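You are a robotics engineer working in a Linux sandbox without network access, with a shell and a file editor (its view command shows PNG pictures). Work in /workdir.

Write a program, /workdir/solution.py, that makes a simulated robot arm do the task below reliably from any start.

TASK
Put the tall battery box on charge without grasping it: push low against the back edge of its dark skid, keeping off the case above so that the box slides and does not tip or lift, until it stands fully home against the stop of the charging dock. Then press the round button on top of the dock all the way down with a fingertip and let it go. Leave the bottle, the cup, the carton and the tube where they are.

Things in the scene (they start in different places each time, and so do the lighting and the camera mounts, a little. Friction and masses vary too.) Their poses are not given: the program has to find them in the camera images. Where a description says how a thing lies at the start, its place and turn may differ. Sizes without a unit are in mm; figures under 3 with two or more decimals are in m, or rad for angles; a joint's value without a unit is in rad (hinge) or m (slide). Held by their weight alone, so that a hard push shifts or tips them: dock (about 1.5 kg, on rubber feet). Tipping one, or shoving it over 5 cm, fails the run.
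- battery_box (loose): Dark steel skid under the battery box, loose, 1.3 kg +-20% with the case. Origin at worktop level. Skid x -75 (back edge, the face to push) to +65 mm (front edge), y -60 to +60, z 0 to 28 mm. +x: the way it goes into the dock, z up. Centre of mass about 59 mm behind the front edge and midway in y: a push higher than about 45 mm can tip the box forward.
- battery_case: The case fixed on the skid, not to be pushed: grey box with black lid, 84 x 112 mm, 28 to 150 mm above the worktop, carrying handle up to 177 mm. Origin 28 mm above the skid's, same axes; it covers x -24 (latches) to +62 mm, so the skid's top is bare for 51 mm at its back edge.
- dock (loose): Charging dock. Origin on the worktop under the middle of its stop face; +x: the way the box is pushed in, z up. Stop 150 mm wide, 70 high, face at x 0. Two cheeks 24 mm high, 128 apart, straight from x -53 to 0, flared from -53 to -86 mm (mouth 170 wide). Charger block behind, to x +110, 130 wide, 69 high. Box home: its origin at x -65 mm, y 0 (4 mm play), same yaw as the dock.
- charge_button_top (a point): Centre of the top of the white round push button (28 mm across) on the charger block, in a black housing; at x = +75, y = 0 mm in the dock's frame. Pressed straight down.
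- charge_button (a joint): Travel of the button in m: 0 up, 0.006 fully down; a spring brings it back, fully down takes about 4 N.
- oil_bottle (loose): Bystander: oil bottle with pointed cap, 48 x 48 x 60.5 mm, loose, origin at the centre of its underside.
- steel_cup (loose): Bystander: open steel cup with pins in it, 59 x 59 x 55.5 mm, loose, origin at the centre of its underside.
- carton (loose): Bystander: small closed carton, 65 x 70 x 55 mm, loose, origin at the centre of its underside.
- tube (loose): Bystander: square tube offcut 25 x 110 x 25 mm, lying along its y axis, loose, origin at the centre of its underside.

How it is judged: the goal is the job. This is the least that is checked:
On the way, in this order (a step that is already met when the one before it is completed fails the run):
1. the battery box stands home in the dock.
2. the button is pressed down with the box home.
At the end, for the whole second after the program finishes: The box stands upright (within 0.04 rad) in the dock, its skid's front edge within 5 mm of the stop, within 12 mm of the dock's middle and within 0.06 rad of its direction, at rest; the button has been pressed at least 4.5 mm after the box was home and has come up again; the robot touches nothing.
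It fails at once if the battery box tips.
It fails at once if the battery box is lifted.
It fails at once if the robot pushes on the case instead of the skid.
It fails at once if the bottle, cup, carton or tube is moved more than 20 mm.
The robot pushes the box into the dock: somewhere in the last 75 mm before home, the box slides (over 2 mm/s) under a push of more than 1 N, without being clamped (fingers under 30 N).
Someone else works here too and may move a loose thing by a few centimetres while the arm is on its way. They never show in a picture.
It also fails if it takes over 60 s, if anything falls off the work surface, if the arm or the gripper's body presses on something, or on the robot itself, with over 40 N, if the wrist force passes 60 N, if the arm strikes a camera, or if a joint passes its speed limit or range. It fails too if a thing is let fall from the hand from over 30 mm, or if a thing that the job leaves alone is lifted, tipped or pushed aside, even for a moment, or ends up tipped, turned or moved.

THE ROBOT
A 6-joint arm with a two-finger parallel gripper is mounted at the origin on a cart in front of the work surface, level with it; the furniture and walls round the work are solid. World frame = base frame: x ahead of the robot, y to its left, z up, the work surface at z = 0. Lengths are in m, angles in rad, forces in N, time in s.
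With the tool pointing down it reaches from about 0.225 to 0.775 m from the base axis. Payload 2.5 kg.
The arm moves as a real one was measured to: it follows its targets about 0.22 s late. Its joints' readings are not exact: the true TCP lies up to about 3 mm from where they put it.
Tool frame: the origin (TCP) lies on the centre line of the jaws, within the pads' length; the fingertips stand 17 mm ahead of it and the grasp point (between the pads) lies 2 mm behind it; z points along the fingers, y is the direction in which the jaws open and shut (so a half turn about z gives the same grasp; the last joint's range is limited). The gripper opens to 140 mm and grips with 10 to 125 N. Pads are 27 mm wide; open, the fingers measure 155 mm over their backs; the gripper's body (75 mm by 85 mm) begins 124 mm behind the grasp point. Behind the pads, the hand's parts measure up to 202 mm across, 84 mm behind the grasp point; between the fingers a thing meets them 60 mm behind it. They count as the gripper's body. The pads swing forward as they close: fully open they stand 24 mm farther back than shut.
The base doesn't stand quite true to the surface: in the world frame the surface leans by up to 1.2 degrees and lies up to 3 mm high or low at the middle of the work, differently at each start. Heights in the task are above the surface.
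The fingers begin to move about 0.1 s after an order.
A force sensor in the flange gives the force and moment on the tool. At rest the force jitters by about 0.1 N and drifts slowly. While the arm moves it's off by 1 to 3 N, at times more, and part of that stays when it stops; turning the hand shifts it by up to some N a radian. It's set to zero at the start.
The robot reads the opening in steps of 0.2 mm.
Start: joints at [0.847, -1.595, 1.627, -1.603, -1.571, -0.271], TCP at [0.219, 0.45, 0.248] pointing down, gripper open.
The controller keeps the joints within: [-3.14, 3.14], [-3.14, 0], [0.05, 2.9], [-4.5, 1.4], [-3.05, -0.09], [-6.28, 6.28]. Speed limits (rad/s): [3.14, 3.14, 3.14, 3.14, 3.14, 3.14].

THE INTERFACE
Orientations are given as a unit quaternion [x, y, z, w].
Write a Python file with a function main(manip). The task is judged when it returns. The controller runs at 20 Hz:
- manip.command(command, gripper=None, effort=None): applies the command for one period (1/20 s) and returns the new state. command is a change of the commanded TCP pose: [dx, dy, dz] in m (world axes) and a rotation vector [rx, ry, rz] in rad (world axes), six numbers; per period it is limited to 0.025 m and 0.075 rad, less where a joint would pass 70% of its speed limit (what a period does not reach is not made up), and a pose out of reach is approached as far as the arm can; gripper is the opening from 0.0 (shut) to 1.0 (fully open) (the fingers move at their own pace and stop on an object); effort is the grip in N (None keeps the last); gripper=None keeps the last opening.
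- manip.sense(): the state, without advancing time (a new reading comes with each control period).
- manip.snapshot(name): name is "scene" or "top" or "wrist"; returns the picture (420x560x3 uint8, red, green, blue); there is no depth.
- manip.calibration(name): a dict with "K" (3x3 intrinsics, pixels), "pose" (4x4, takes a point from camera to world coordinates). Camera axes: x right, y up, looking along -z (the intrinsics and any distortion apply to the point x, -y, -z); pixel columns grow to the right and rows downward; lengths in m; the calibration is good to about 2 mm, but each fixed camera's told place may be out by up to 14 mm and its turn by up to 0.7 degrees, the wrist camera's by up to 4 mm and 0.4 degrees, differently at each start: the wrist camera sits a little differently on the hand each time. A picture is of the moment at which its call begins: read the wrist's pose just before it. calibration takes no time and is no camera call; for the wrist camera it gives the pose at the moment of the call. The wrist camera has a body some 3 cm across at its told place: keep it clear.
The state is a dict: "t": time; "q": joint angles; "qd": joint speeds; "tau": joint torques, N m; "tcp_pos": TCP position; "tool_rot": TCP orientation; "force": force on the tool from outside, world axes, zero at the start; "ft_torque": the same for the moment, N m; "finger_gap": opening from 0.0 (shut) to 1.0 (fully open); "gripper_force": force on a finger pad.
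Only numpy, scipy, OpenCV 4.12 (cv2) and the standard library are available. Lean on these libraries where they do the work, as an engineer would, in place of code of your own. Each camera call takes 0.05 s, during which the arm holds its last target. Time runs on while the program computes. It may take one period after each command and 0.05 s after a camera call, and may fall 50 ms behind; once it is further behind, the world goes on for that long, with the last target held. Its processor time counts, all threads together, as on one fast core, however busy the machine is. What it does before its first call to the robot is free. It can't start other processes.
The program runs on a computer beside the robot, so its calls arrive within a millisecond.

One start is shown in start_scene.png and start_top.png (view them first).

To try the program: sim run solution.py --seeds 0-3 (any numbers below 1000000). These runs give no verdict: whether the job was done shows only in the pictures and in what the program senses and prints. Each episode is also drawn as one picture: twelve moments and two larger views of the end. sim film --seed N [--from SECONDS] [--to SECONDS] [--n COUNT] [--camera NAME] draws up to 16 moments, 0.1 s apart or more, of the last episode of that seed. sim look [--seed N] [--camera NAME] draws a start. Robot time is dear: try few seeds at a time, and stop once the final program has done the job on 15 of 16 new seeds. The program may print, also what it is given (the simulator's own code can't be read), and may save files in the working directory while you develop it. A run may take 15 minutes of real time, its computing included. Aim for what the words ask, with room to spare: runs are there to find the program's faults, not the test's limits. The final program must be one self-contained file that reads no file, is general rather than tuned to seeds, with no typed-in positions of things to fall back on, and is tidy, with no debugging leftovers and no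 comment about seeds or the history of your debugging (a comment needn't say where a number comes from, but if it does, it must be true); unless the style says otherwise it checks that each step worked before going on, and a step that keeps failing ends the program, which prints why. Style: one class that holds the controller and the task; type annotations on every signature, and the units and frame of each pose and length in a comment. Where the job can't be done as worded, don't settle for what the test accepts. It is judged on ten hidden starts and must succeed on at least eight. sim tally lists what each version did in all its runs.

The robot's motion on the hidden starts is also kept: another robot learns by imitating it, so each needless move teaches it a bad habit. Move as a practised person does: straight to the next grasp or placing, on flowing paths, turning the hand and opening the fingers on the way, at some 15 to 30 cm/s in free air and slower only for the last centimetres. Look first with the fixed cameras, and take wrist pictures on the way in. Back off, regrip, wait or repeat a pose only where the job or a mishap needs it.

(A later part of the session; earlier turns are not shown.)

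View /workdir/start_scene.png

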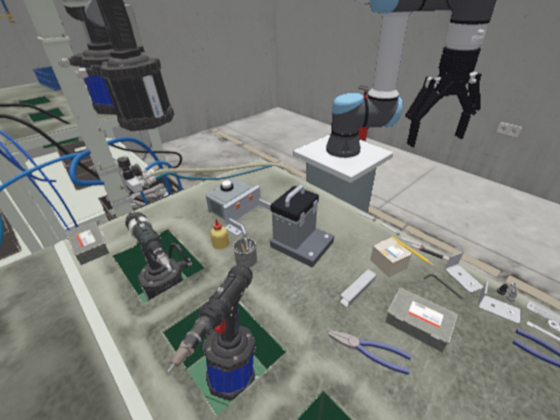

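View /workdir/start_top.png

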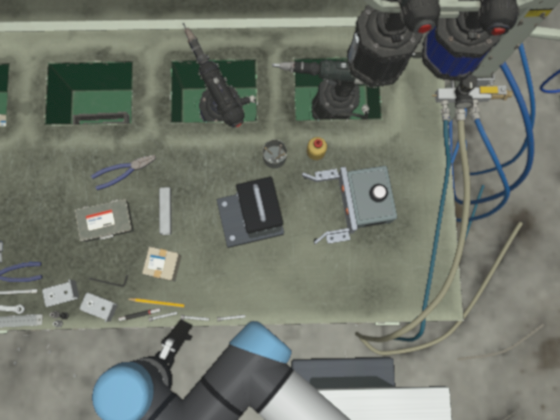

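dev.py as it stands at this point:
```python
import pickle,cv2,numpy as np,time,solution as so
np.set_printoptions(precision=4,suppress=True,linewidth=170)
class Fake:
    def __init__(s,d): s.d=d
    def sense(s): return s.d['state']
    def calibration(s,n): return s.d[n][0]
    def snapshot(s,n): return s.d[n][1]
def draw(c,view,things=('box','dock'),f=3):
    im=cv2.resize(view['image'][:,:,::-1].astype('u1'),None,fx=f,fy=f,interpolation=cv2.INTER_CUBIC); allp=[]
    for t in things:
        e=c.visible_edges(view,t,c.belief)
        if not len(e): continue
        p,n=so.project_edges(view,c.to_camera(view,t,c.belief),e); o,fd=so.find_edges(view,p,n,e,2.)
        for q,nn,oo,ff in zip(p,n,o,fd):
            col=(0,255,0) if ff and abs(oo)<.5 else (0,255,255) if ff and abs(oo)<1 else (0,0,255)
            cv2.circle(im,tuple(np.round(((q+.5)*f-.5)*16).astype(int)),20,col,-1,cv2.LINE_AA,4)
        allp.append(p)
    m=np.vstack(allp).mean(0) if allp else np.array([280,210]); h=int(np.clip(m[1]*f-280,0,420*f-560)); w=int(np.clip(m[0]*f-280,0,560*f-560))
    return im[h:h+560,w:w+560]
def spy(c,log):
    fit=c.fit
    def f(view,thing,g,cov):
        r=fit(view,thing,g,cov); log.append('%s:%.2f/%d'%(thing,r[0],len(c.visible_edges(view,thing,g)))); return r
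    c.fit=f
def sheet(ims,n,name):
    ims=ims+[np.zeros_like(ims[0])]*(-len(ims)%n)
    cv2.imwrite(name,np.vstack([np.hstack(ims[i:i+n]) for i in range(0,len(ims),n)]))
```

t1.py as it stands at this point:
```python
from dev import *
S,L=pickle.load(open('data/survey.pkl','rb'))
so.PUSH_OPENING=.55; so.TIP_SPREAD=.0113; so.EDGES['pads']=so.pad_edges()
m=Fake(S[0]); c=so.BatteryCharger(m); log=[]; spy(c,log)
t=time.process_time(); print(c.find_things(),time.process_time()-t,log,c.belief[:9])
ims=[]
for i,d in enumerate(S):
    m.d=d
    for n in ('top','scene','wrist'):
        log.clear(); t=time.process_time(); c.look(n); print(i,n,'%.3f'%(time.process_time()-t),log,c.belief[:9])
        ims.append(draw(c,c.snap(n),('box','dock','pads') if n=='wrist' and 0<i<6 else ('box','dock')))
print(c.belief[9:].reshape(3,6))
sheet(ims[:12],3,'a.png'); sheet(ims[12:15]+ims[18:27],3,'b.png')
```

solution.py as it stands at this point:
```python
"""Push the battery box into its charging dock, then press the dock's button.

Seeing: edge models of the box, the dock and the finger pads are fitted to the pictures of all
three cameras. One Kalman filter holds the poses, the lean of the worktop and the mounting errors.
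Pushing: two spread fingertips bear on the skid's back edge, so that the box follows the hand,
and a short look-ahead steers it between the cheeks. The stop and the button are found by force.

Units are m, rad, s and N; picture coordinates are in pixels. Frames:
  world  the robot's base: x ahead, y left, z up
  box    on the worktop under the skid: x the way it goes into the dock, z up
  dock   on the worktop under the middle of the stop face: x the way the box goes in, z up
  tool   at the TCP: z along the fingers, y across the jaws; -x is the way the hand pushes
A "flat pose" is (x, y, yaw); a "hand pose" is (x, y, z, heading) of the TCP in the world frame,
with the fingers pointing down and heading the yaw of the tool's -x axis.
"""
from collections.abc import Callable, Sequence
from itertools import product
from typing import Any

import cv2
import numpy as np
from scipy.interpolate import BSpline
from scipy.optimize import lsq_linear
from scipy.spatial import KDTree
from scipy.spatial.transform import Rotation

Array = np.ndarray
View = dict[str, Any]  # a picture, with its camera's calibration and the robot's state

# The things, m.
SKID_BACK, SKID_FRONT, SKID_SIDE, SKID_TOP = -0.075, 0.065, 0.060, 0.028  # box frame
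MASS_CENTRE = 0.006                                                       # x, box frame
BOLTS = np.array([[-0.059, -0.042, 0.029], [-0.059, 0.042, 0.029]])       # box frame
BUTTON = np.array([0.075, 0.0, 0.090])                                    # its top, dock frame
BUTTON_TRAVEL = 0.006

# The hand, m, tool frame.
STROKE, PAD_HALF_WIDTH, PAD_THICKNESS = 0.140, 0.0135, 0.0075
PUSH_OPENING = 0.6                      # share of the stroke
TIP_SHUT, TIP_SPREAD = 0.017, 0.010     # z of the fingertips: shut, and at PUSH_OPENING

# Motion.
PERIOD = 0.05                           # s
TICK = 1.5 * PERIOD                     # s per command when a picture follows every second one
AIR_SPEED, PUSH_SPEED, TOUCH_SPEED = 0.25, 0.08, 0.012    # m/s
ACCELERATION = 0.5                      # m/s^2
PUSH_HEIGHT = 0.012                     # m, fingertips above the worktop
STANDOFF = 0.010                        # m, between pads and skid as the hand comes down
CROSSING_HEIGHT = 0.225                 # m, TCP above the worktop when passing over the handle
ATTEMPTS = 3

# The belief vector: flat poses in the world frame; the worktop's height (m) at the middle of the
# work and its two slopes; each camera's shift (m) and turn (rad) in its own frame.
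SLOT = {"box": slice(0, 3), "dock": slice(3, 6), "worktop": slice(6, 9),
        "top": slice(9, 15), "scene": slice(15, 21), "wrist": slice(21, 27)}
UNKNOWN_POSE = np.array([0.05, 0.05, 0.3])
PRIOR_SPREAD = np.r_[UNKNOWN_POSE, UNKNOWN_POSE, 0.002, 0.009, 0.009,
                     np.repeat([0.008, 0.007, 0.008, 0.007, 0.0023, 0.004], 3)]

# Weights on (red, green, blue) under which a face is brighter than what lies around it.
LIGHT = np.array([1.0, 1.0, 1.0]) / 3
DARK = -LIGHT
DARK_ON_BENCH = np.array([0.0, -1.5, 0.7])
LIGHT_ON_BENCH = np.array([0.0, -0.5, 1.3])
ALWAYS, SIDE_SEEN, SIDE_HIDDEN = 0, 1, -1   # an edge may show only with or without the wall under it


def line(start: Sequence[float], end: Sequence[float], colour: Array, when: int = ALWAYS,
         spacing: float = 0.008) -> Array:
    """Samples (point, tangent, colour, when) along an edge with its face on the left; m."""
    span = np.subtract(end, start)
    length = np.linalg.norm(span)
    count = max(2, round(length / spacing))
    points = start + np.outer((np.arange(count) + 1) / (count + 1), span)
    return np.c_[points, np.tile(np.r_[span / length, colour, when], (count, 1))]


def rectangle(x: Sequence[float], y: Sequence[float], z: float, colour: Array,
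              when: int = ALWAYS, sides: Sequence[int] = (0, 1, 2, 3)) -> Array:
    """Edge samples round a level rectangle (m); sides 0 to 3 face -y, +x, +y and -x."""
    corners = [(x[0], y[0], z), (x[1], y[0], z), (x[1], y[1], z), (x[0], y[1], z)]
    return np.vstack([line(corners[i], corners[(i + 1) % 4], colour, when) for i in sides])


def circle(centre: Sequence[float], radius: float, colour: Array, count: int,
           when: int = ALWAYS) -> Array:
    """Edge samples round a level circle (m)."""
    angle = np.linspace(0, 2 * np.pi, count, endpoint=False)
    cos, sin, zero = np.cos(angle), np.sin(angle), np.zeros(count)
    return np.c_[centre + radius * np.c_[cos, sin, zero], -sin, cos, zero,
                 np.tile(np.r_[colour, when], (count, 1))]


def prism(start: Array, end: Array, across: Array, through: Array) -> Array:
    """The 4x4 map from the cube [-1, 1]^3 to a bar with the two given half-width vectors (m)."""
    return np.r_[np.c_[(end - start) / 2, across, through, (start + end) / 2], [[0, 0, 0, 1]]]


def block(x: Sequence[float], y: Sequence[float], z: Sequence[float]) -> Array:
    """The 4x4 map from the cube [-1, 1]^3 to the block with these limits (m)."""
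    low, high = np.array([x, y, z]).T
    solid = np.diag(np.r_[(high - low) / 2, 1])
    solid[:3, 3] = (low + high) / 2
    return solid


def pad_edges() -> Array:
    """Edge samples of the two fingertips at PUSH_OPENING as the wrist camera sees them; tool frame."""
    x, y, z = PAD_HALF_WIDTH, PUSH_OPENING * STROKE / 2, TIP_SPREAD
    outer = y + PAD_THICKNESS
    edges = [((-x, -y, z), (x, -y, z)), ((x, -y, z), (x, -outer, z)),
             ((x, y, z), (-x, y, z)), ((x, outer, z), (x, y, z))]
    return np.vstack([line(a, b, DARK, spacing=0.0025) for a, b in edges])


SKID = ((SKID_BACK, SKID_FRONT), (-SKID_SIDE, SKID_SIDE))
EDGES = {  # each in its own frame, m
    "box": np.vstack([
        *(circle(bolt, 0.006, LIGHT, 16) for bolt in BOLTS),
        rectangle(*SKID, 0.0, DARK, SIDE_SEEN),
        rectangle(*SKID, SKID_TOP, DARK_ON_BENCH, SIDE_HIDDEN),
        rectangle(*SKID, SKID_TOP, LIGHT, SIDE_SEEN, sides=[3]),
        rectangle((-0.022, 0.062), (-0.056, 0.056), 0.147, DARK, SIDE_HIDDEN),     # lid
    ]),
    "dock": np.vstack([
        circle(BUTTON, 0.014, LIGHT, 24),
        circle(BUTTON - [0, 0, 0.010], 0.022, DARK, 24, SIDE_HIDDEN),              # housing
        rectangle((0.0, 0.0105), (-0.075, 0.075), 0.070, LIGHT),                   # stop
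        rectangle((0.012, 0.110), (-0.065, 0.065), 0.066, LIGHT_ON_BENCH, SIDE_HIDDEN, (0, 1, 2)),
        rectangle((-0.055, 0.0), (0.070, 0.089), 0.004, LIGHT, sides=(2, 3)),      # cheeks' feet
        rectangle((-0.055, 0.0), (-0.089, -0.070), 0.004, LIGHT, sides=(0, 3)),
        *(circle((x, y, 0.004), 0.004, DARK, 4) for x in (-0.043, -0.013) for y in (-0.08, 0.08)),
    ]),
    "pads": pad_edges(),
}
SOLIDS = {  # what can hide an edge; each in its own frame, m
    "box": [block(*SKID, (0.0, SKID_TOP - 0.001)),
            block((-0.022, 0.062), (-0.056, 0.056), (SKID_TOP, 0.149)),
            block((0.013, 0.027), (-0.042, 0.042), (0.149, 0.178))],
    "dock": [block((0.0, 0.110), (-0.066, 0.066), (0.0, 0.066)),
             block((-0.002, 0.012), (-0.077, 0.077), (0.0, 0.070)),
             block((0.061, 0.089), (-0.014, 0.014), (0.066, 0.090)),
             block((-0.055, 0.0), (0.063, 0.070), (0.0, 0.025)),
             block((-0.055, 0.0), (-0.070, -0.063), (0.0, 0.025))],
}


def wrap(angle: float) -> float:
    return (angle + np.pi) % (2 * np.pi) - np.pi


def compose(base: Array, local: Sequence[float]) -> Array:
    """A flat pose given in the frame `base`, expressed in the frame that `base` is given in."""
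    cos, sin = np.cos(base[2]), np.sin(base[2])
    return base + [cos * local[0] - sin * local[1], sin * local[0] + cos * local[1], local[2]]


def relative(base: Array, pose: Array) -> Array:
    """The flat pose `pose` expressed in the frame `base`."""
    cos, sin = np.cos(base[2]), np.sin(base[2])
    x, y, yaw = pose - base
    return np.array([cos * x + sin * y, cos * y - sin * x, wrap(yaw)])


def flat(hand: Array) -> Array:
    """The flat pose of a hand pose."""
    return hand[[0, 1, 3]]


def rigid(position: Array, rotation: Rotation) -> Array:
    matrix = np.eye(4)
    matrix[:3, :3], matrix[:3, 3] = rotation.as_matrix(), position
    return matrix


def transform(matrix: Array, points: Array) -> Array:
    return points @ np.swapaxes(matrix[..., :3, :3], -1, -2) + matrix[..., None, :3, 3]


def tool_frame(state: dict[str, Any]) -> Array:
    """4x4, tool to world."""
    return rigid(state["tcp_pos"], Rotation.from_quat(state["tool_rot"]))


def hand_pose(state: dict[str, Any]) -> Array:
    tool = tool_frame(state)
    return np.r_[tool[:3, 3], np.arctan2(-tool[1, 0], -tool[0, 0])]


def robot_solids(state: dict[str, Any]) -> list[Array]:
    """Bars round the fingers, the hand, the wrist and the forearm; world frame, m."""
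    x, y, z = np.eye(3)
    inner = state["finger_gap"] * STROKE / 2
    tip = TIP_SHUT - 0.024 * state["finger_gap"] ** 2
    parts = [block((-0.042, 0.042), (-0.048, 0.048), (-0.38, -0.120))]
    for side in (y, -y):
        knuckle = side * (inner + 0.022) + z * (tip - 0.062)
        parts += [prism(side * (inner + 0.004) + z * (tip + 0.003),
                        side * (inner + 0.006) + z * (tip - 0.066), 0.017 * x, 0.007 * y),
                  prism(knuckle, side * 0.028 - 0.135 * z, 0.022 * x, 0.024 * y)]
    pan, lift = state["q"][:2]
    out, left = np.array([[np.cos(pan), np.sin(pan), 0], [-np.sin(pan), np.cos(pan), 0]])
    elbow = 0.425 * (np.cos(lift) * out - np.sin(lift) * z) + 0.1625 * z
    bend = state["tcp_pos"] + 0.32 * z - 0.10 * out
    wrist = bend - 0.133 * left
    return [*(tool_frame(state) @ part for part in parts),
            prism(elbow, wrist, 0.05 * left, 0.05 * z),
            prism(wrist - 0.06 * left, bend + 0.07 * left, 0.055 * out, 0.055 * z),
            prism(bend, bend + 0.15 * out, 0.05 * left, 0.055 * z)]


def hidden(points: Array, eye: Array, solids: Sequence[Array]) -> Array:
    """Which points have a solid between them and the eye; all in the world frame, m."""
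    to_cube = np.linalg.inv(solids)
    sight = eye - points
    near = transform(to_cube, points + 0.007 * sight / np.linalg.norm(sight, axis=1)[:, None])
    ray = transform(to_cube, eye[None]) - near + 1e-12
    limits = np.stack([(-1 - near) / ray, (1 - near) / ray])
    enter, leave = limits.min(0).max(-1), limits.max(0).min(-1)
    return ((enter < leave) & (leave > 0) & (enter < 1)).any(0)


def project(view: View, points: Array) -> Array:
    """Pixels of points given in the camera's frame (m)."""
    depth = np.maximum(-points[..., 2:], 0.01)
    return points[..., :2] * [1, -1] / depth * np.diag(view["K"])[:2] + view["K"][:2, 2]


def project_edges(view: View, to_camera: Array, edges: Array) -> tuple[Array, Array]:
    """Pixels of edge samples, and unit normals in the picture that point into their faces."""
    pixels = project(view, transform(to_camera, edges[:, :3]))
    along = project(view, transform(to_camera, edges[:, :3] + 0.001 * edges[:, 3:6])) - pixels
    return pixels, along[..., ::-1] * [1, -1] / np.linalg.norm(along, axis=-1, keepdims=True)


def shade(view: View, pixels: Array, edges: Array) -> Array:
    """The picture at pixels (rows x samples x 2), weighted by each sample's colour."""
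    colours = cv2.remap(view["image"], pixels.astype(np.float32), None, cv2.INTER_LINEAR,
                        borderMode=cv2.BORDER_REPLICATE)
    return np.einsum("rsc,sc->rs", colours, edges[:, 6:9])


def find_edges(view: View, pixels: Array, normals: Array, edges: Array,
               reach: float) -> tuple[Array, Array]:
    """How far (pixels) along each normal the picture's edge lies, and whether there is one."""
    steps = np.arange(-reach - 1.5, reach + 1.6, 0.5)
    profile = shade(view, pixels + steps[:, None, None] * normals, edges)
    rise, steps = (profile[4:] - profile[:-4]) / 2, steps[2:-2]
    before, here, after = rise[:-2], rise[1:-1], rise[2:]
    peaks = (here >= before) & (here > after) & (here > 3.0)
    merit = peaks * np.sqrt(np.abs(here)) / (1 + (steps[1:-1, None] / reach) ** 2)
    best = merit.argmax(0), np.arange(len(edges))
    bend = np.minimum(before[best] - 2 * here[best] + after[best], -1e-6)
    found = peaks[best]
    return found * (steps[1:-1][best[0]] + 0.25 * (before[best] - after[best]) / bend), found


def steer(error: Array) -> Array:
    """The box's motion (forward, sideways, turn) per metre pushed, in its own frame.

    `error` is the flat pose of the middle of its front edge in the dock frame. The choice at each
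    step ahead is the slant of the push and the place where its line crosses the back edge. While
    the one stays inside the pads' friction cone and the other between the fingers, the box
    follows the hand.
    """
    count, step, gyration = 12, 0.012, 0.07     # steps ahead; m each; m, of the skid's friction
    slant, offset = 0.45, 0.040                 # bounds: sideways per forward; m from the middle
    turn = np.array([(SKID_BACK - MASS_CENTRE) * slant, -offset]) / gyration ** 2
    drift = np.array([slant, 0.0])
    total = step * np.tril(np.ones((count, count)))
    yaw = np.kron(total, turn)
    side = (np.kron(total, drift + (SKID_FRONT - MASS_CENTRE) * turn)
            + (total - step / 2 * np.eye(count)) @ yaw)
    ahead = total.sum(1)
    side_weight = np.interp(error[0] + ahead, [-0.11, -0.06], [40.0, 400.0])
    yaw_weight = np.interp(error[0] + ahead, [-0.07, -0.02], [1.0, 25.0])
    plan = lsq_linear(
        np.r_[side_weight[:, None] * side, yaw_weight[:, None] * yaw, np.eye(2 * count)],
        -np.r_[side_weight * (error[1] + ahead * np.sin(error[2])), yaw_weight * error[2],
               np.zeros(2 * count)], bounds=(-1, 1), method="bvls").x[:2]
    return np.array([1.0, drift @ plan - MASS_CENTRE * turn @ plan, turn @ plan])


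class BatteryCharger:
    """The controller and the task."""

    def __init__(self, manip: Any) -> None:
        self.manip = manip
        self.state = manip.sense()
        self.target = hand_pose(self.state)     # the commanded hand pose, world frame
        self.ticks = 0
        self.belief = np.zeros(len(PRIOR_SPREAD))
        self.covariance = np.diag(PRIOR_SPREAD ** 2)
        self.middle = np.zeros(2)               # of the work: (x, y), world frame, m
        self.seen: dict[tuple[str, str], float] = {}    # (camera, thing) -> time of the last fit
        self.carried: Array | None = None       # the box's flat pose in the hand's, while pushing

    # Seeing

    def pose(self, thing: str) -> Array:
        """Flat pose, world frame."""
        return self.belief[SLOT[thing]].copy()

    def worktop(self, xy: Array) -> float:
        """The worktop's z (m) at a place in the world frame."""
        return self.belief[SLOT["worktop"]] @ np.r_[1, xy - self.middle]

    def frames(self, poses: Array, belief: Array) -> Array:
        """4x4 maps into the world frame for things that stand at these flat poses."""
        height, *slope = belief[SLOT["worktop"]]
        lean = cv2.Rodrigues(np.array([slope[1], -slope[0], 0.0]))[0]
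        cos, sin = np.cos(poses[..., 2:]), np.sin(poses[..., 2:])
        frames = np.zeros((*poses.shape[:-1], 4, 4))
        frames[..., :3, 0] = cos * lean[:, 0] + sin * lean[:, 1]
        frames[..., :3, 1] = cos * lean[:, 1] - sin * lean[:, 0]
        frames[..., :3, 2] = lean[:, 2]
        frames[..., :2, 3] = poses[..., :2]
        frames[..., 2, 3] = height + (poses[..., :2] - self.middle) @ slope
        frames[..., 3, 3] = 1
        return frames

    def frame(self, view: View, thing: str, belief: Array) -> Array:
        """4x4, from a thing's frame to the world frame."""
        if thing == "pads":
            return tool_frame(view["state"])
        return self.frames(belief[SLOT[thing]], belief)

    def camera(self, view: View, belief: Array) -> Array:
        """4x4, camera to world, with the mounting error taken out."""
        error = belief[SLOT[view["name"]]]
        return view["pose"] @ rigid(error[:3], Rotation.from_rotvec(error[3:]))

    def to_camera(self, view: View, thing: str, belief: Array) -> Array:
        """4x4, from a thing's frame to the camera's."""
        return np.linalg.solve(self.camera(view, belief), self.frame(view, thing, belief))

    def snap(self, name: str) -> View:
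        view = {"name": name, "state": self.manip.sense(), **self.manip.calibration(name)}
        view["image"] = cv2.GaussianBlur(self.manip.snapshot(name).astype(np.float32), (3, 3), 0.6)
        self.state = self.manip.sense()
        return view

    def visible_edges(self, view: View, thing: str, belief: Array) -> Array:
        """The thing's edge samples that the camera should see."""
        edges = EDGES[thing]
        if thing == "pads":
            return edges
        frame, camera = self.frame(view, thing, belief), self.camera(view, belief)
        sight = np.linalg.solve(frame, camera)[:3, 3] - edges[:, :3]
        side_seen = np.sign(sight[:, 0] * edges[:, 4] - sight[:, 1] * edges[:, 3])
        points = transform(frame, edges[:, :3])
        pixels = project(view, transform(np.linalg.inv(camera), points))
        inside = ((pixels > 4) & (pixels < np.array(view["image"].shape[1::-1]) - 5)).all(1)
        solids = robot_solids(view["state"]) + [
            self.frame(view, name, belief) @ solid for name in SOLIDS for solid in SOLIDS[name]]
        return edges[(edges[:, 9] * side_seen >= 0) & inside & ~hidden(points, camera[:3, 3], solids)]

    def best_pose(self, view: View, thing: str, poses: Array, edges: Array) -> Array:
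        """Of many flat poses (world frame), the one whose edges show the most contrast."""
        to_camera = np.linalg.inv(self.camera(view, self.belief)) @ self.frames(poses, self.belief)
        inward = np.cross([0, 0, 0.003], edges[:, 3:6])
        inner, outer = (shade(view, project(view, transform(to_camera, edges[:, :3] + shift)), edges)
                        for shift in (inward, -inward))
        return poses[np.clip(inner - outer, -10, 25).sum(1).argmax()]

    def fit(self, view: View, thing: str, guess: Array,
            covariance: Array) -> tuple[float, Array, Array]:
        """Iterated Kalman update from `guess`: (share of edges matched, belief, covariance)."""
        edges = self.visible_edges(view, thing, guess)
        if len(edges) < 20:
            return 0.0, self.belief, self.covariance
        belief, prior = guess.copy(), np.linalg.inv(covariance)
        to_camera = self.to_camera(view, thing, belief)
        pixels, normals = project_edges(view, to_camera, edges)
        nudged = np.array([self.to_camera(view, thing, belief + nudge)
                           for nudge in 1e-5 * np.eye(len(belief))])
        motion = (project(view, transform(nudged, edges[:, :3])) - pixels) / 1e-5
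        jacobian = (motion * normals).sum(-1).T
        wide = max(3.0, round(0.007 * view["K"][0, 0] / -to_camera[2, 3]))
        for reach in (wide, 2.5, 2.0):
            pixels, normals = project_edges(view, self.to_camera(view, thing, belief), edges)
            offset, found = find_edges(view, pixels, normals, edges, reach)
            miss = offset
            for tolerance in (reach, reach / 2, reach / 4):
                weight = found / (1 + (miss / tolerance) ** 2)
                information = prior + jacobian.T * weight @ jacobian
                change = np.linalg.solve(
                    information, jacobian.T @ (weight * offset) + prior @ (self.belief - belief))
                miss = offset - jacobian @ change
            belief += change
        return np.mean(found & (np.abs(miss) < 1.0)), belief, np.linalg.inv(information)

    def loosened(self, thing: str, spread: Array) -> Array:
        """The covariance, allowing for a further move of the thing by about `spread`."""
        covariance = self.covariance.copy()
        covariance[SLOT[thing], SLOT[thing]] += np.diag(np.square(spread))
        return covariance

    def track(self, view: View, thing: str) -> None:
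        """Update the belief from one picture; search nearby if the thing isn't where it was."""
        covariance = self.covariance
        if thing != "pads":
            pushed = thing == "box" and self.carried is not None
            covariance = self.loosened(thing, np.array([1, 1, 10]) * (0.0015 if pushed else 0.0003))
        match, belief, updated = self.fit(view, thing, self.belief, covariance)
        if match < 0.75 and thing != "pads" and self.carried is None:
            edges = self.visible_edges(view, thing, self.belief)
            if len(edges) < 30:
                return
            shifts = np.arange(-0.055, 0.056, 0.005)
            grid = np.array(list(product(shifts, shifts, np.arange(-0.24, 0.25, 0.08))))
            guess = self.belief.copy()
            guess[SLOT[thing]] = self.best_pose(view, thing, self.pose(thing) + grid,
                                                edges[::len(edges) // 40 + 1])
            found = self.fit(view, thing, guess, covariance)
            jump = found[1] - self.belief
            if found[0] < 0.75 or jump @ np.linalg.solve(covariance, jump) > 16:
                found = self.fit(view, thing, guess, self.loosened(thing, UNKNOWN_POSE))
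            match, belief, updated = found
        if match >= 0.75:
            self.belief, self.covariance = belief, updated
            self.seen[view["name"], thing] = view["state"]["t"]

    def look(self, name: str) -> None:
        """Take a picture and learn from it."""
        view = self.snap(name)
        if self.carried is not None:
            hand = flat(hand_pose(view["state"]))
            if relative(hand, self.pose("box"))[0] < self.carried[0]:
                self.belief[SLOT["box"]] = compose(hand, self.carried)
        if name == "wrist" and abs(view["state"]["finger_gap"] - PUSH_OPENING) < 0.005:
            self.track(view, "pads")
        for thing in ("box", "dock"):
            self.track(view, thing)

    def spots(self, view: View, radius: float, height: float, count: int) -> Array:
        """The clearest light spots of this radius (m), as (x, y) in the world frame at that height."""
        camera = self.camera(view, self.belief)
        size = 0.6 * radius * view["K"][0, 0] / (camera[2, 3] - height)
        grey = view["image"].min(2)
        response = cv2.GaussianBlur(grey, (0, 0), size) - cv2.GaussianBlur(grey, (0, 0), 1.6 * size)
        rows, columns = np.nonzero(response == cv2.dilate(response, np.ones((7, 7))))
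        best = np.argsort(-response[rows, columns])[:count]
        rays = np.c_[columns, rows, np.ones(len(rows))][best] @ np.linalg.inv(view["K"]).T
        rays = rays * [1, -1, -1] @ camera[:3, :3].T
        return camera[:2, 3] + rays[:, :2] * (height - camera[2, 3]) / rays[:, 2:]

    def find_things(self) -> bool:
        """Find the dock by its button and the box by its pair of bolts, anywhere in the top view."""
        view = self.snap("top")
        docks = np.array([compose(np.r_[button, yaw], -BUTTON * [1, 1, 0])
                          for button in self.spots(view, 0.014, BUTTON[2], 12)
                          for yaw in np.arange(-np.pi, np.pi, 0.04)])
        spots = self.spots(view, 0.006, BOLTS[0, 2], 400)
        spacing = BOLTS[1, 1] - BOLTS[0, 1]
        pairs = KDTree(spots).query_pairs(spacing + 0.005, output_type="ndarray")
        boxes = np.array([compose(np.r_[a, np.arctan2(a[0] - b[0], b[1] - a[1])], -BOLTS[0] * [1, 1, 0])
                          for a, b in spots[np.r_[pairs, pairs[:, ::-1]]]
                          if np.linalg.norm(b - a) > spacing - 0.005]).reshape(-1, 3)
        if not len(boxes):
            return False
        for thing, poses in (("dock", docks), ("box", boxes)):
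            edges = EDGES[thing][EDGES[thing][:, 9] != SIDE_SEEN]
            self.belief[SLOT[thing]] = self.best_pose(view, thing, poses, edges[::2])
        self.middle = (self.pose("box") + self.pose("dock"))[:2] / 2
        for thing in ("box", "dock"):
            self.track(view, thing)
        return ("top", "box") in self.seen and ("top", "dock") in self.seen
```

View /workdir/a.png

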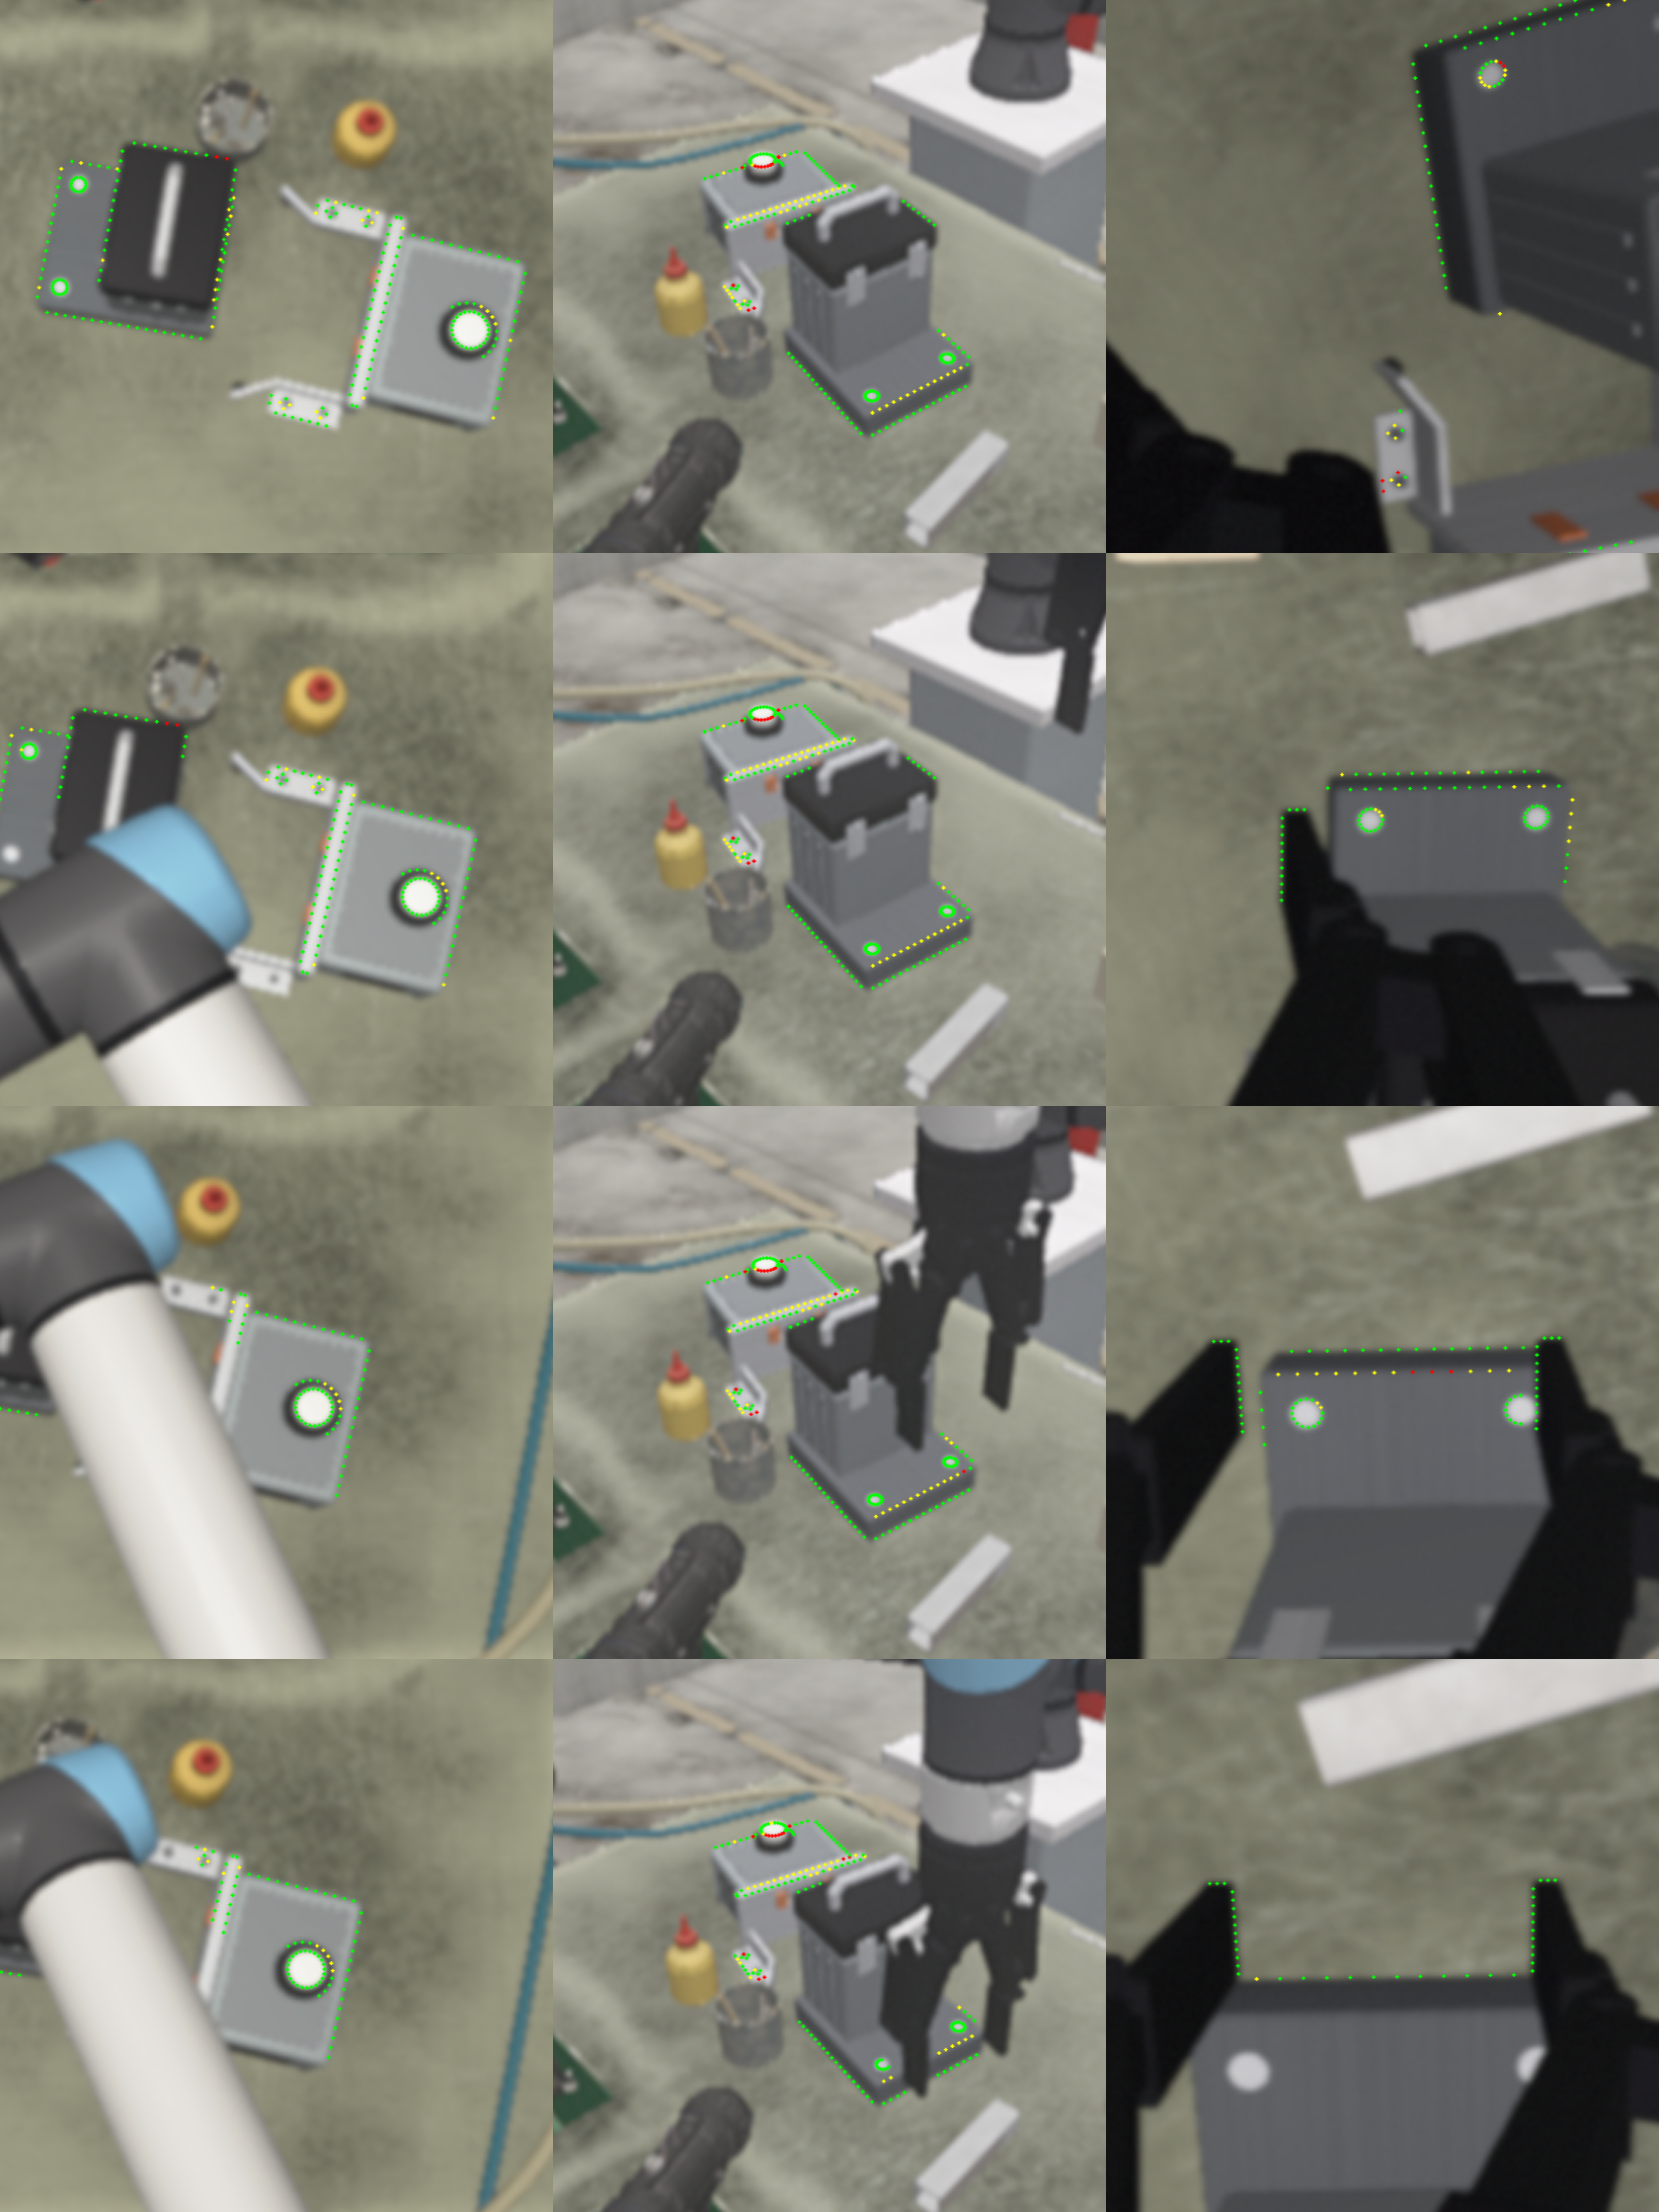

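```bash
cd /workdir; sed -i 's/parts = \[block((-0.042, 0.042), (-0.048, 0.048), (-0.38, -0.120))\]/parts = [block((-0.040, 0.040), (-0.048, 0.048), (-0.38, -0.160))]/; s/prism(knuckle, side \* 0.028 - 0.135 \* z, 0.022 \* x, 0.024 \* y)/prism(knuckle, side * 0.028 - 0.160 * z, 0.020 * x, 0.020 * y)/' solution.py
cat > t2.py <<'E'
from dev import *
from solution import *
from scipy.optimize import least_squares
S,L=pickle.load(open('data/survey.pkl','rb'))
so.PUSH_OPENING=.55; so.TIP_SPREAD=.0113; so.EDGES['pads']=so.pad_edges()
m=Fake(S[0]); c=so.BatteryCharger(m); c.find_things(); views=[]
for i,d in enumerate(S):
    m.d=d
    for n in ('top','scene','wrist'):
        c.look(n)
        if n=='wrist' or i in (0,): views.append((i,c.snap(n)))
G=dict(bx=-59,by=42,bz=29,br=6,fz=0,tz=28,tx=-75,ty=60,tz2=28,l0=-22,l1=62,ly=56,lz=147,uz=90,ur=14,oz=80,orr=22,s0=0,s1=10.5,k1=110,ky=65,kz=66,fx=-55,fy=89,hz=4,h1=-43,h2=-13,hy=80,hr=4,pw=13.5,pt=7.5,py=38.5,pz=11.3)
def model(v):
    g=type('G',(),dict(zip(G,np.array(v)/1e3)))
    def rect(x,y,z,col,when=0,sides=(0,1,2,3),n=10):
        k=[(x[0],y[0],z),(x[1],y[0],z),(x[1],y[1],z),(x[0],y[1],z)]
        ns=n if isinstance(n,tuple) else (n,n)
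        return np.vstack([line(k[i],k[(i+1)%4],col,when,np.linalg.norm(np.subtract(k[i],k[(i+1)%4]))/ns[i%2]) for i in sides])
    x,y,z,o=g.pw,g.py,g.pz,g.py+g.pt
    return dict(box=np.vstack([*(circle((g.bx,s*g.by,g.bz),g.br,LIGHT,16) for s in (-1,1)),rect(*SKID,g.fz,DARK,1,n=15),rect(*SKID,g.tz,DARK_ON_BENCH,-1,n=15),rect((g.tx,.065),SKID[1],g.tz2,LIGHT,1,[3],n=15),rect((g.l0,g.l1),(-g.ly,g.ly),g.lz,DARK,-1)]),
     dock=np.vstack([circle((.075,0,g.uz),g.ur,LIGHT,24,-1),circle((.075,0,g.oz),g.orr,DARK,24,-1),rect((g.s0,g.s1),(-.075,.075),.07,LIGHT,n=(2,18)),rect((.012,g.k1),(-g.ky,g.ky),g.kz,LIGHT_ON_BENCH,-1,(0,1,2),n=14),
       rect((g.fx,0),(.07,g.fy),g.hz,LIGHT,sides=(2,3),n=(7,2)),rect((g.fx,0),(-g.fy,-.07),g.hz,LIGHT,sides=(0,3),n=(7,2)),*(circle((a,b,g.hz),g.hr,DARK,4) for a in (g.h1,g.h2) for b in (-g.hy,g.hy))]),
     pads=np.vstack([line(a,b,DARK,0,np.linalg.norm(np.subtract(a,b))/n) for a,b,n in [((-x,-y,z),(x,-y,z),10),((x,-y,z),(x,-o,z),3),((x,y,z),(-x,y,z),10),((x,o,z),(x,y,z),3)]]))
g0=np.array(list(G.values()),float); v=np.r_[g0,c.belief*1e3,np.zeros(30)]; ng=len(G)
def tc(view,t,b,e):
    T=c.to_camera(view,t,b)
    if view['name']=='wrist' and t!='pads': T=T.copy(); T[:3,3]+=e
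    return T
for it in range(3):
    M=model(v[:ng]); b=v[ng:ng+27]/1e3; obs=[]; E=v[ng+27:].reshape(10,3)/1e3
    for t in M: so.EDGES[t]=np.c_[M[t],np.arange(len(M[t]))]
    for i,view in views:
        for t in M:
            if t=='pads' and not(view['name']=='wrist' and 0<i<6): continue
            e=c.visible_edges(view,t,b)
            if len(e)<8: continue
            p,n=project_edges(view,tc(view,t,b,E[i]),e); o,f=find_edges(view,p,n,e,2.)
            obs.append((i,view,t,e[f,10].astype(int),(p+o[:,None]*n)[f],n[f]))
    def res(v):
        M=model(v[:ng]); b=v[ng:ng+27]/1e3; E=v[ng+27:].reshape(10,3)/1e3
        r=np.concatenate([((project(view,transform(tc(view,t,b,E[i]),M[t][k,:3]))-p)*n).sum(1) for i,view,t,k,p,n in obs])/.3
        return np.r_[r/(1+r*r)**.25,(v[:ng]-g0)/1.5,b[6:]/PRIOR_SPREAD[6:],v[ng+27:]/.5]
    r=least_squares(res,v,max_nfev=8); v=r.x; print(np.std(r.fun))
print({k:round(float(a),1) for k,a in zip(G,v)}); print(v[ng:ng+27]); print(v[ng+27:].reshape(10,3))
E
OMP_NUM_THREADS=1 OPENBLAS_NUM_THREADS=1 python3 t2.py
```

```text
0.6200637401516593
0.5924569653143273
0.5990750175277417
{'bx': -58.1, 'by': 42.1, 'bz': 30.8, 'br': 5.9, 'fz': 4.1, 'tz': 27.4, 'tx': -74.5, 'ty': 60.0, 'tz2': 27.1, 'l0': -21.6, 'l1': 62.0, 'ly': 55.8, 'lz': 147.1, 'uz': 90.3, 'ur': 13.8, 'oz': 80.6, 'orr': 21.5, 's0': 0.1, 's1': 10.5, 'k1': 108.5, 'ky': 64.1, 'kz': 65.4, 'fx': -54.4, 'fy': 89.1, 'hz': 4.5, 'h1': -42.5, 'h2': -12.4, 'hy': 79.5, 'hr': 3.6, 'pw': 13.0, 'pt': 7.5, 'py': 39.0, 'pz': 11.5}
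[  572.8751   285.7859 -1727.0757   520.3623   110.3577 -1809.3685     1.2118    -2.0482    12.3238    -3.8238   -11.7475    -0.8462     3.7009    -1.481     12.3333
     6.6713    -8.6888     2.5152    -1.0123    14.3923    -0.4193    -2.2761     3.0881     0.3542     1.9008    -4.3779    -9.4156]
[[-0.3517  0.4822  0.2183]
 [-0.0025 -0.0157  0.114 ]
 [ 0.0427 -0.3096 -0.0623]
 [ 0.2724 -0.2974 -0.165 ]
 [ 0.3919 -0.1677  0.1498]
 [-0.3008 -0.2947  0.1195]
 [-0.1347  0.0827 -0.0646]
 [-0.2635  0.1222 -0.2019]
 [ 0.0773  0.0316 -0.1221]
 [-0.1956  0.2644  0.0375]]
```

```bash
cd /workdir; python3 - <<'E'
s=open('solution.py').read()
for a,b in [("[[-0.059, -0.042, 0.029], [-0.059, 0.042, 0.029]])       #","[[-0.058, -0.042, 0.0305], [-0.058, 0.042, 0.0305]])     #"),
("rectangle(*SKID, 0.0, DARK, SIDE_SEEN)","rectangle(*SKID, 0.0035, DARK, SIDE_SEEN)"),
("rectangle(*SKID, SKID_TOP, DARK_ON_BENCH","rectangle(*SKID, 0.027, DARK_ON_BENCH"),
("rectangle(*SKID, SKID_TOP, LIGHT, SIDE_SEEN, sides=[3])","rectangle((-0.0745, SKID_FRONT), SKID[1], 0.027, LIGHT, SIDE_SEEN, sides=[3])"),
("circle(BUTTON, 0.014, LIGHT, 24)","circle(BUTTON, 0.014, LIGHT, 32, SIDE_HIDDEN)"),
("0.022, DARK, 24, SIDE_HIDDEN),              #","0.0215, DARK, 24, SIDE_HIDDEN),             #"),
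("(0.012, 0.110), (-0.065, 0.065), 0.066, LIGHT_ON","(0.012, 0.1085), (-0.064, 0.064), 0.065, LIGHT_ON"),
("circle((x, y, 0.004), 0.004, DARK, 4) for x in (-0.043, -0.013) for y in (-0.08, 0.08)),","circle((x, y, 0.004), 0.0036, DARK, 4)                                   # their screws\n          for x in (-0.0425, -0.0125) for y in (-0.0795, 0.0795)),"),
("x, y, z = PAD_HALF_WIDTH, PUSH_OPENING * STROKE / 2, TIP_SPREAD\n","blur = 0.0005   # m by which the black pads look smaller than they are\n    x, y, z = PAD_HALF_WIDTH - blur, PUSH_OPENING * STROKE / 2 + blur, TIP_SPREAD\n"),
]:
    assert a in s,a; s=s.replace(a,b)
open('solution.py','w').write(s)
E
(for s in $(seq 61 140); do sim look --seed $s --camera top >/dev/null; done)
cat > t3.py <<'E'
from dev import *
from solution import *
S,L=pickle.load(open('data/survey.pkl','rb'))
out=[]
for s in range(2,141):
    d=dict(S[0]); im=cv2.imread(f'pics/look_{s}.png')[:,:,::-1]; d['top']=(d['top'][0],im)
    c=so.BatteryCharger(Fake(d)); log=[]; spy(c,log); ok=c.find_things()
    b,k=c.pose('box'),c.pose('dock'); r=relative(k,b); f=relative(k,compose(b,[.065,0,0]))
    if not ok or len(log)>2 or min(float(l.split(':')[1][:4]) for l in log)<.88: print(s,ok,log)
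    out.append(np.r_[s,b,k,r,f[:2]])
out=np.array(out); np.save('data/stats.npy',out); print(out.min(0));print(out.max(0));print(out.std(0))
E
OMP_NUM_THREADS=1 OPENBLAS_NUM_THREADS=1 python3 t3.py
```

```text
6 True ['box:0.89/109', 'dock:0.50/133', 'dock:1.00/133']
11 True ['box:0.94/109', 'dock:0.33/133', 'dock:1.00/133']
16 False ['box:0.99/109', 'dock:0.18/142', 'dock:0.18/130', 'dock:0.18/130']
21 True ['box:0.99/109', 'dock:0.38/133', 'dock:1.00/134']
24 True ['box:0.98/109', 'dock:0.29/132', 'dock:0.98/132']
25 False ['box:1.00/110', 'dock:0.20/142', 'dock:0.17/130', 'dock:0.16/130']
26 True ['box:0.96/111', 'dock:0.28/131', 'dock:0.98/131']
34 True ['box:0.87/110', 'dock:1.00/133']
43 True ['box:0.99/110', 'dock:0.50/133', 'dock:0.97/133']
59 True ['box:1.00/108', 'dock:0.33/134', 'dock:1.00/134']
60 False ['box:0.85/109', 'dock:0.15/81', 'dock:0.14/127', 'dock:0.13/127']
61 True ['box:0.84/111', 'dock:1.00/133']
66 True ['box:0.89/109', 'dock:0.34/131', 'dock:1.00/131']
74 True ['box:0.99/109', 'dock:0.36/133', 'dock:1.00/133']
79 False ['box:1.00/110', 'dock:0.17/78', 'dock:0.26/91', 'dock:0.26/91']
85 False ['box:0.98/109', 'dock:0.22/142', 'dock:0.18/142', 'dock:0.18/142']
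88 True ['box:0.99/109', 'dock:0.34/133', 'dock:1.00/133']
99 False ['box:1.00/124', 'dock:0.15/75', 'dock:0.14/119', 'dock:0.14/119']
124 True ['box:1.00/109', 'dock:0.29/133', 'dock:1.00/133']
131 False ['box:0.94/109', 'dock:0.16/129', 'dock:0.29/131', 'dock:0.30/131']
133 True ['box:0.97/110', 'dock:0.38/133', 'dock:1.00/133']
[ 2.      0.4323  0.174  -1.9885  0.2987 -0.1983 -1.8271 -0.5886 -0.3347 -1.1481 -0.5522 -0.3434]
[140.       0.6667   0.4095  -1.1643   0.8575   0.4592   2.6584  -0.1717   0.199    2.4658  -0.1069   0.1397]
[40.1248  0.0537  0.0488  0.1925  0.074   0.0826  0.627   0.0568  0.0377  0.3644  0.0632  0.036 ]
```

```bash
cd /workdir; python3 - <<'E'
s=open('solution.py').read()
a=s[s.index("        size = 0.6 * radius"):s.index("        rows, columns = np.nonzero(response")]
b='''        size = radius * view["K"][0, 0] / (camera[2, 3] - height)
        distance = np.hypot(*np.mgrid[-12:13, -12:13]) / size
        disc, ring = distance < 0.9, (distance > 1.05) & (distance < 1.6)
        response = cv2.filter2D(view["image"].min(2), -1, disc / disc.sum() - ring / ring.sum())
'''
s=s.replace(a,b).replace("0.014, BUTTON[2], 12)","0.014, BUTTON[2], 6)")
open('solution.py','w').write(s)
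E
OMP_NUM_THREADS=1 OPENBLAS_NUM_THREADS=1 python3 t3.py
cat > t4.py <<'E'
from dev import *
from solution import *
S,L=pickle.load(open('data/survey.pkl','rb')); st=np.load('data/stats.npy')
acc=[]
for row in st:
    s=int(row[0]); d=dict(S[0]); im=cv2.imread(f'pics/look_{s}.png'); d['top']=(d['top'][0],im)
    c=so.BatteryCharger(Fake(d)); v=c.snap('top'); c.belief[:6]=row[1:7]
    X,Y=np.meshgrid(np.arange(-.2,.25,.002),np.arange(.18,-.15,-.002))
    uv=project(v,transform(c.to_camera(v,'box',c.belief),np.stack([X,Y,X*0+.028],-1).reshape(-1,3))).reshape(*X.shape,2)
    r=cv2.remap(im,uv.astype('f4'),None,cv2.INTER_LINEAR)
    zone=(X>-.125)&(X<-.08)&(abs(Y)<.062); g=r.mean(2); 
    cv2.rectangle(r,(int((.2-.075-.037)/.002),int((.18-.05)/.002)),(int((.2-.075)/.002),int((.18+.05)/.002)),(0,0,255),1)
    cv2.putText(r,str(s),(2,12),0,.4,(255,255,255))
    acc.append(((g[zone]>np.median(g[zone])+45).sum(),s,r))
acc.sort(key=lambda a:-a[0]); print([a[:2] for a in acc[:20]])
sheet([cv2.resize(a[2],None,fx=2,fy=2) for a in acc[:12]],4,'a.png')
o=st[np.argsort(-abs(st[:,11]))[:8]]; print(o[:,[0,7,8,9,10,11]])
E
python3 t4.py
```

View /workdir/a.png

```text
6 True ['box:0.89/109', 'dock:0.51/133', 'dock:1.00/133']
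11 True ['box:0.94/109', 'dock:0.33/133', 'dock:1.00/132']
16 True ['box:0.99/109', 'dock:0.54/133', 'dock:1.00/133']
21 True ['box:0.99/109', 'dock:0.38/133', 'dock:1.00/134']
24 True ['box:0.98/109', 'dock:0.25/131', 'dock:0.98/132']
26 True ['box:0.96/111', 'dock:0.28/131', 'dock:0.98/131']
28 True ['box:0.98/124', 'dock:0.37/131', 'dock:1.00/131']
34 True ['box:0.87/110', 'dock:1.00/133']
43 True ['box:0.99/110', 'dock:0.50/133', 'dock:0.97/133']
51 True ['box:1.00/124', 'dock:0.28/133', 'dock:1.00/133']
59 True ['box:1.00/108', 'dock:0.32/133', 'dock:1.00/133']
60 True ['box:0.87/109', 'dock:0.23/134', 'dock:0.98/133']
61 True ['box:0.84/111', 'dock:1.00/133']
66 True ['box:0.89/109', 'dock:0.34/131', 'dock:1.00/131']
74 True ['box:0.98/109', 'dock:0.36/133', 'dock:1.00/133']
88 True ['box:0.99/109', 'dock:0.34/133', 'dock:1.00/133']
90 True ['box:0.98/110', 'dock:0.38/131', 'dock:1.00/131']
102 True ['box:0.88/109', 'dock:0.41/133', 'dock:1.00/133']
124 True ['box:1.00/109', 'dock:0.29/133', 'dock:1.00/133']
133 True ['box:0.97/110', 'dock:0.38/133', 'dock:1.00/133']
[ 2.      0.4323  0.174  -1.9885  0.4371 -0.0005 -1.8271 -0.2249 -0.0128 -0.1841 -0.16   -0.023 ]
[140.       0.6668   0.4097  -1.1643   0.646    0.1909  -1.3206  -0.1717   0.0116   0.176   -0.1069   0.0196]
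[40.1248  0.0538  0.0488  0.1925  0.0495  0.045   0.1435  0.0146  0.0073  0.1095  0.0147  0.0095]
[(np.int64(398), 126), (np.int64(251), 67), (np.int64(237), 14), (np.int64(219), 125), (np.int64(184), 82), (np.int64(169), 20), (np.int64(141), 77), (np.int64(116), 72), (np.int64(106), 97), (np.int64(46), 60), (np.int64(39), 134), (np.int64(26), 93), (np.int64(15), 75), (np.int64(2), 132), (np.int64(1), 102), (np.int64(0), 2), (np.int64(0), 3), (np.int64(0), 4), (np.int64(0), 5), (np.int64(0), 6)]
[[120.      -0.1845  -0.0117  -0.1748  -0.1205  -0.023 ]
 [ 10.      -0.1858   0.0098   0.151   -0.1215   0.0196]
 [ 63.      -0.1889   0.0104   0.1322  -0.1244   0.019 ]
 [ 74.      -0.2131  -0.0112  -0.1203  -0.1486  -0.019 ]
 [ 72.      -0.2134  -0.0116  -0.1082  -0.1488  -0.0186]
 [ 23.      -0.1991   0.0109   0.1182  -0.1346   0.0186]
 [ 92.      -0.1801   0.0092   0.1403  -0.1158   0.0183]
 [ 43.      -0.2196   0.0116   0.1015  -0.1549   0.0181]]
```

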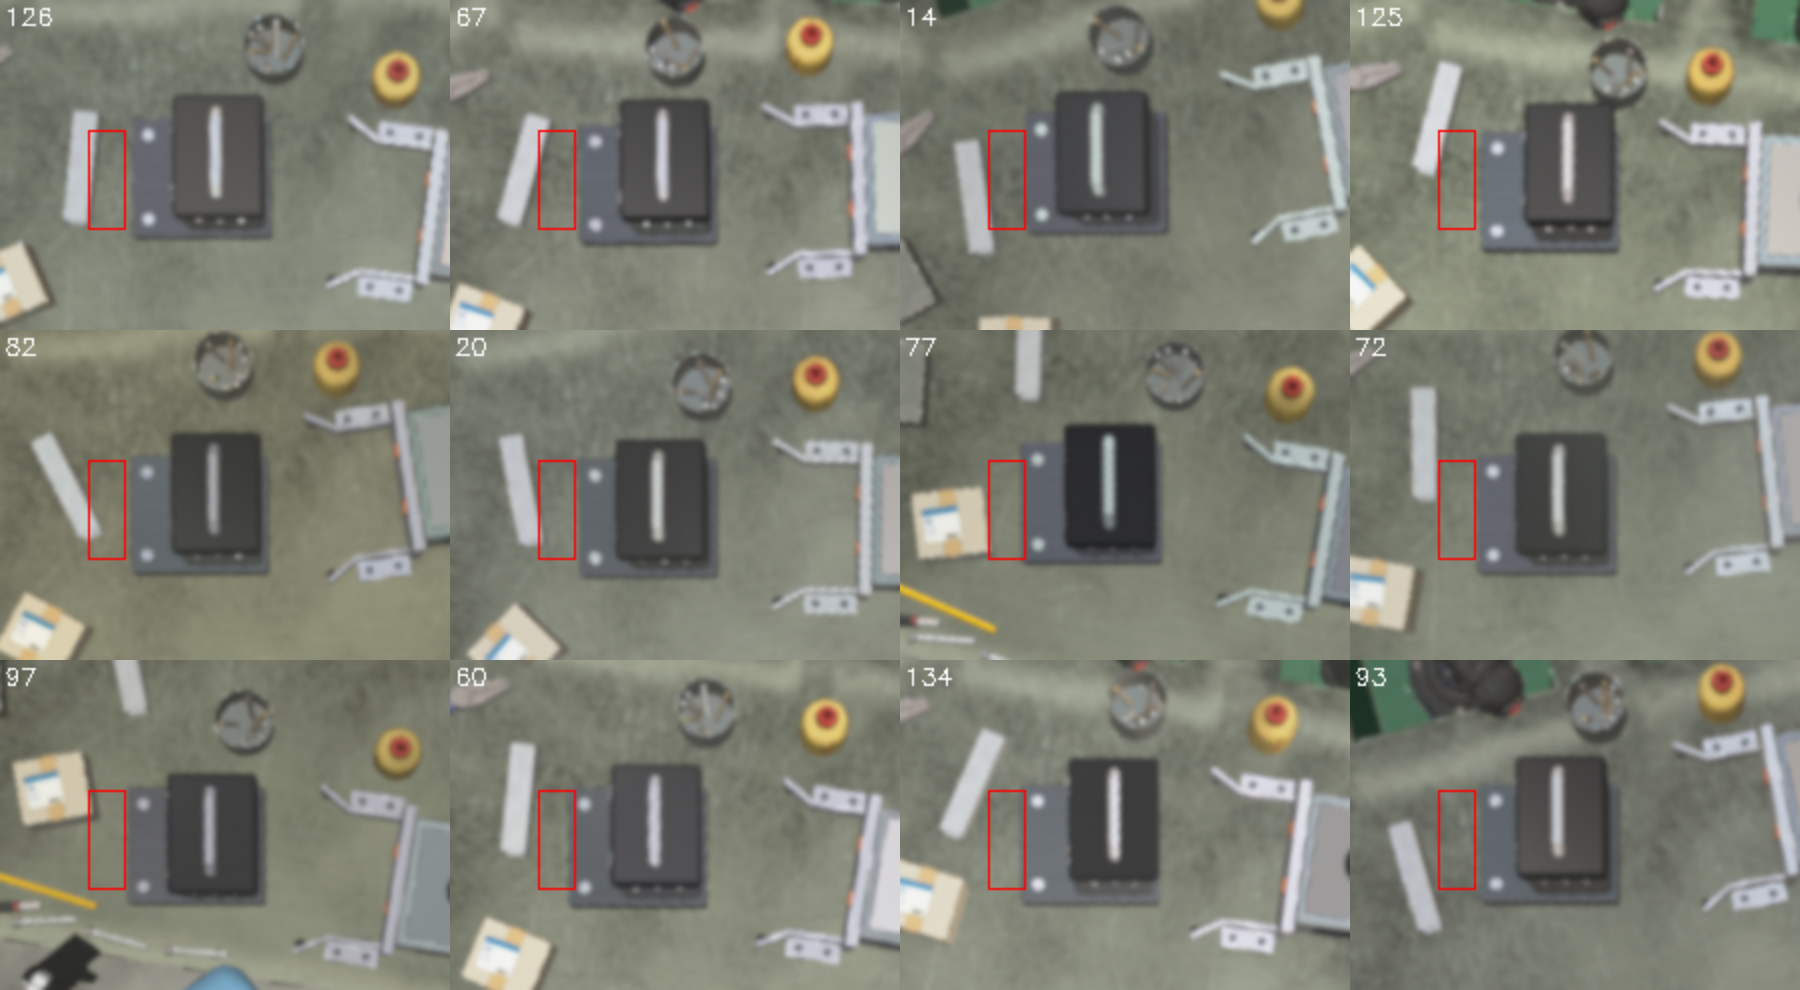

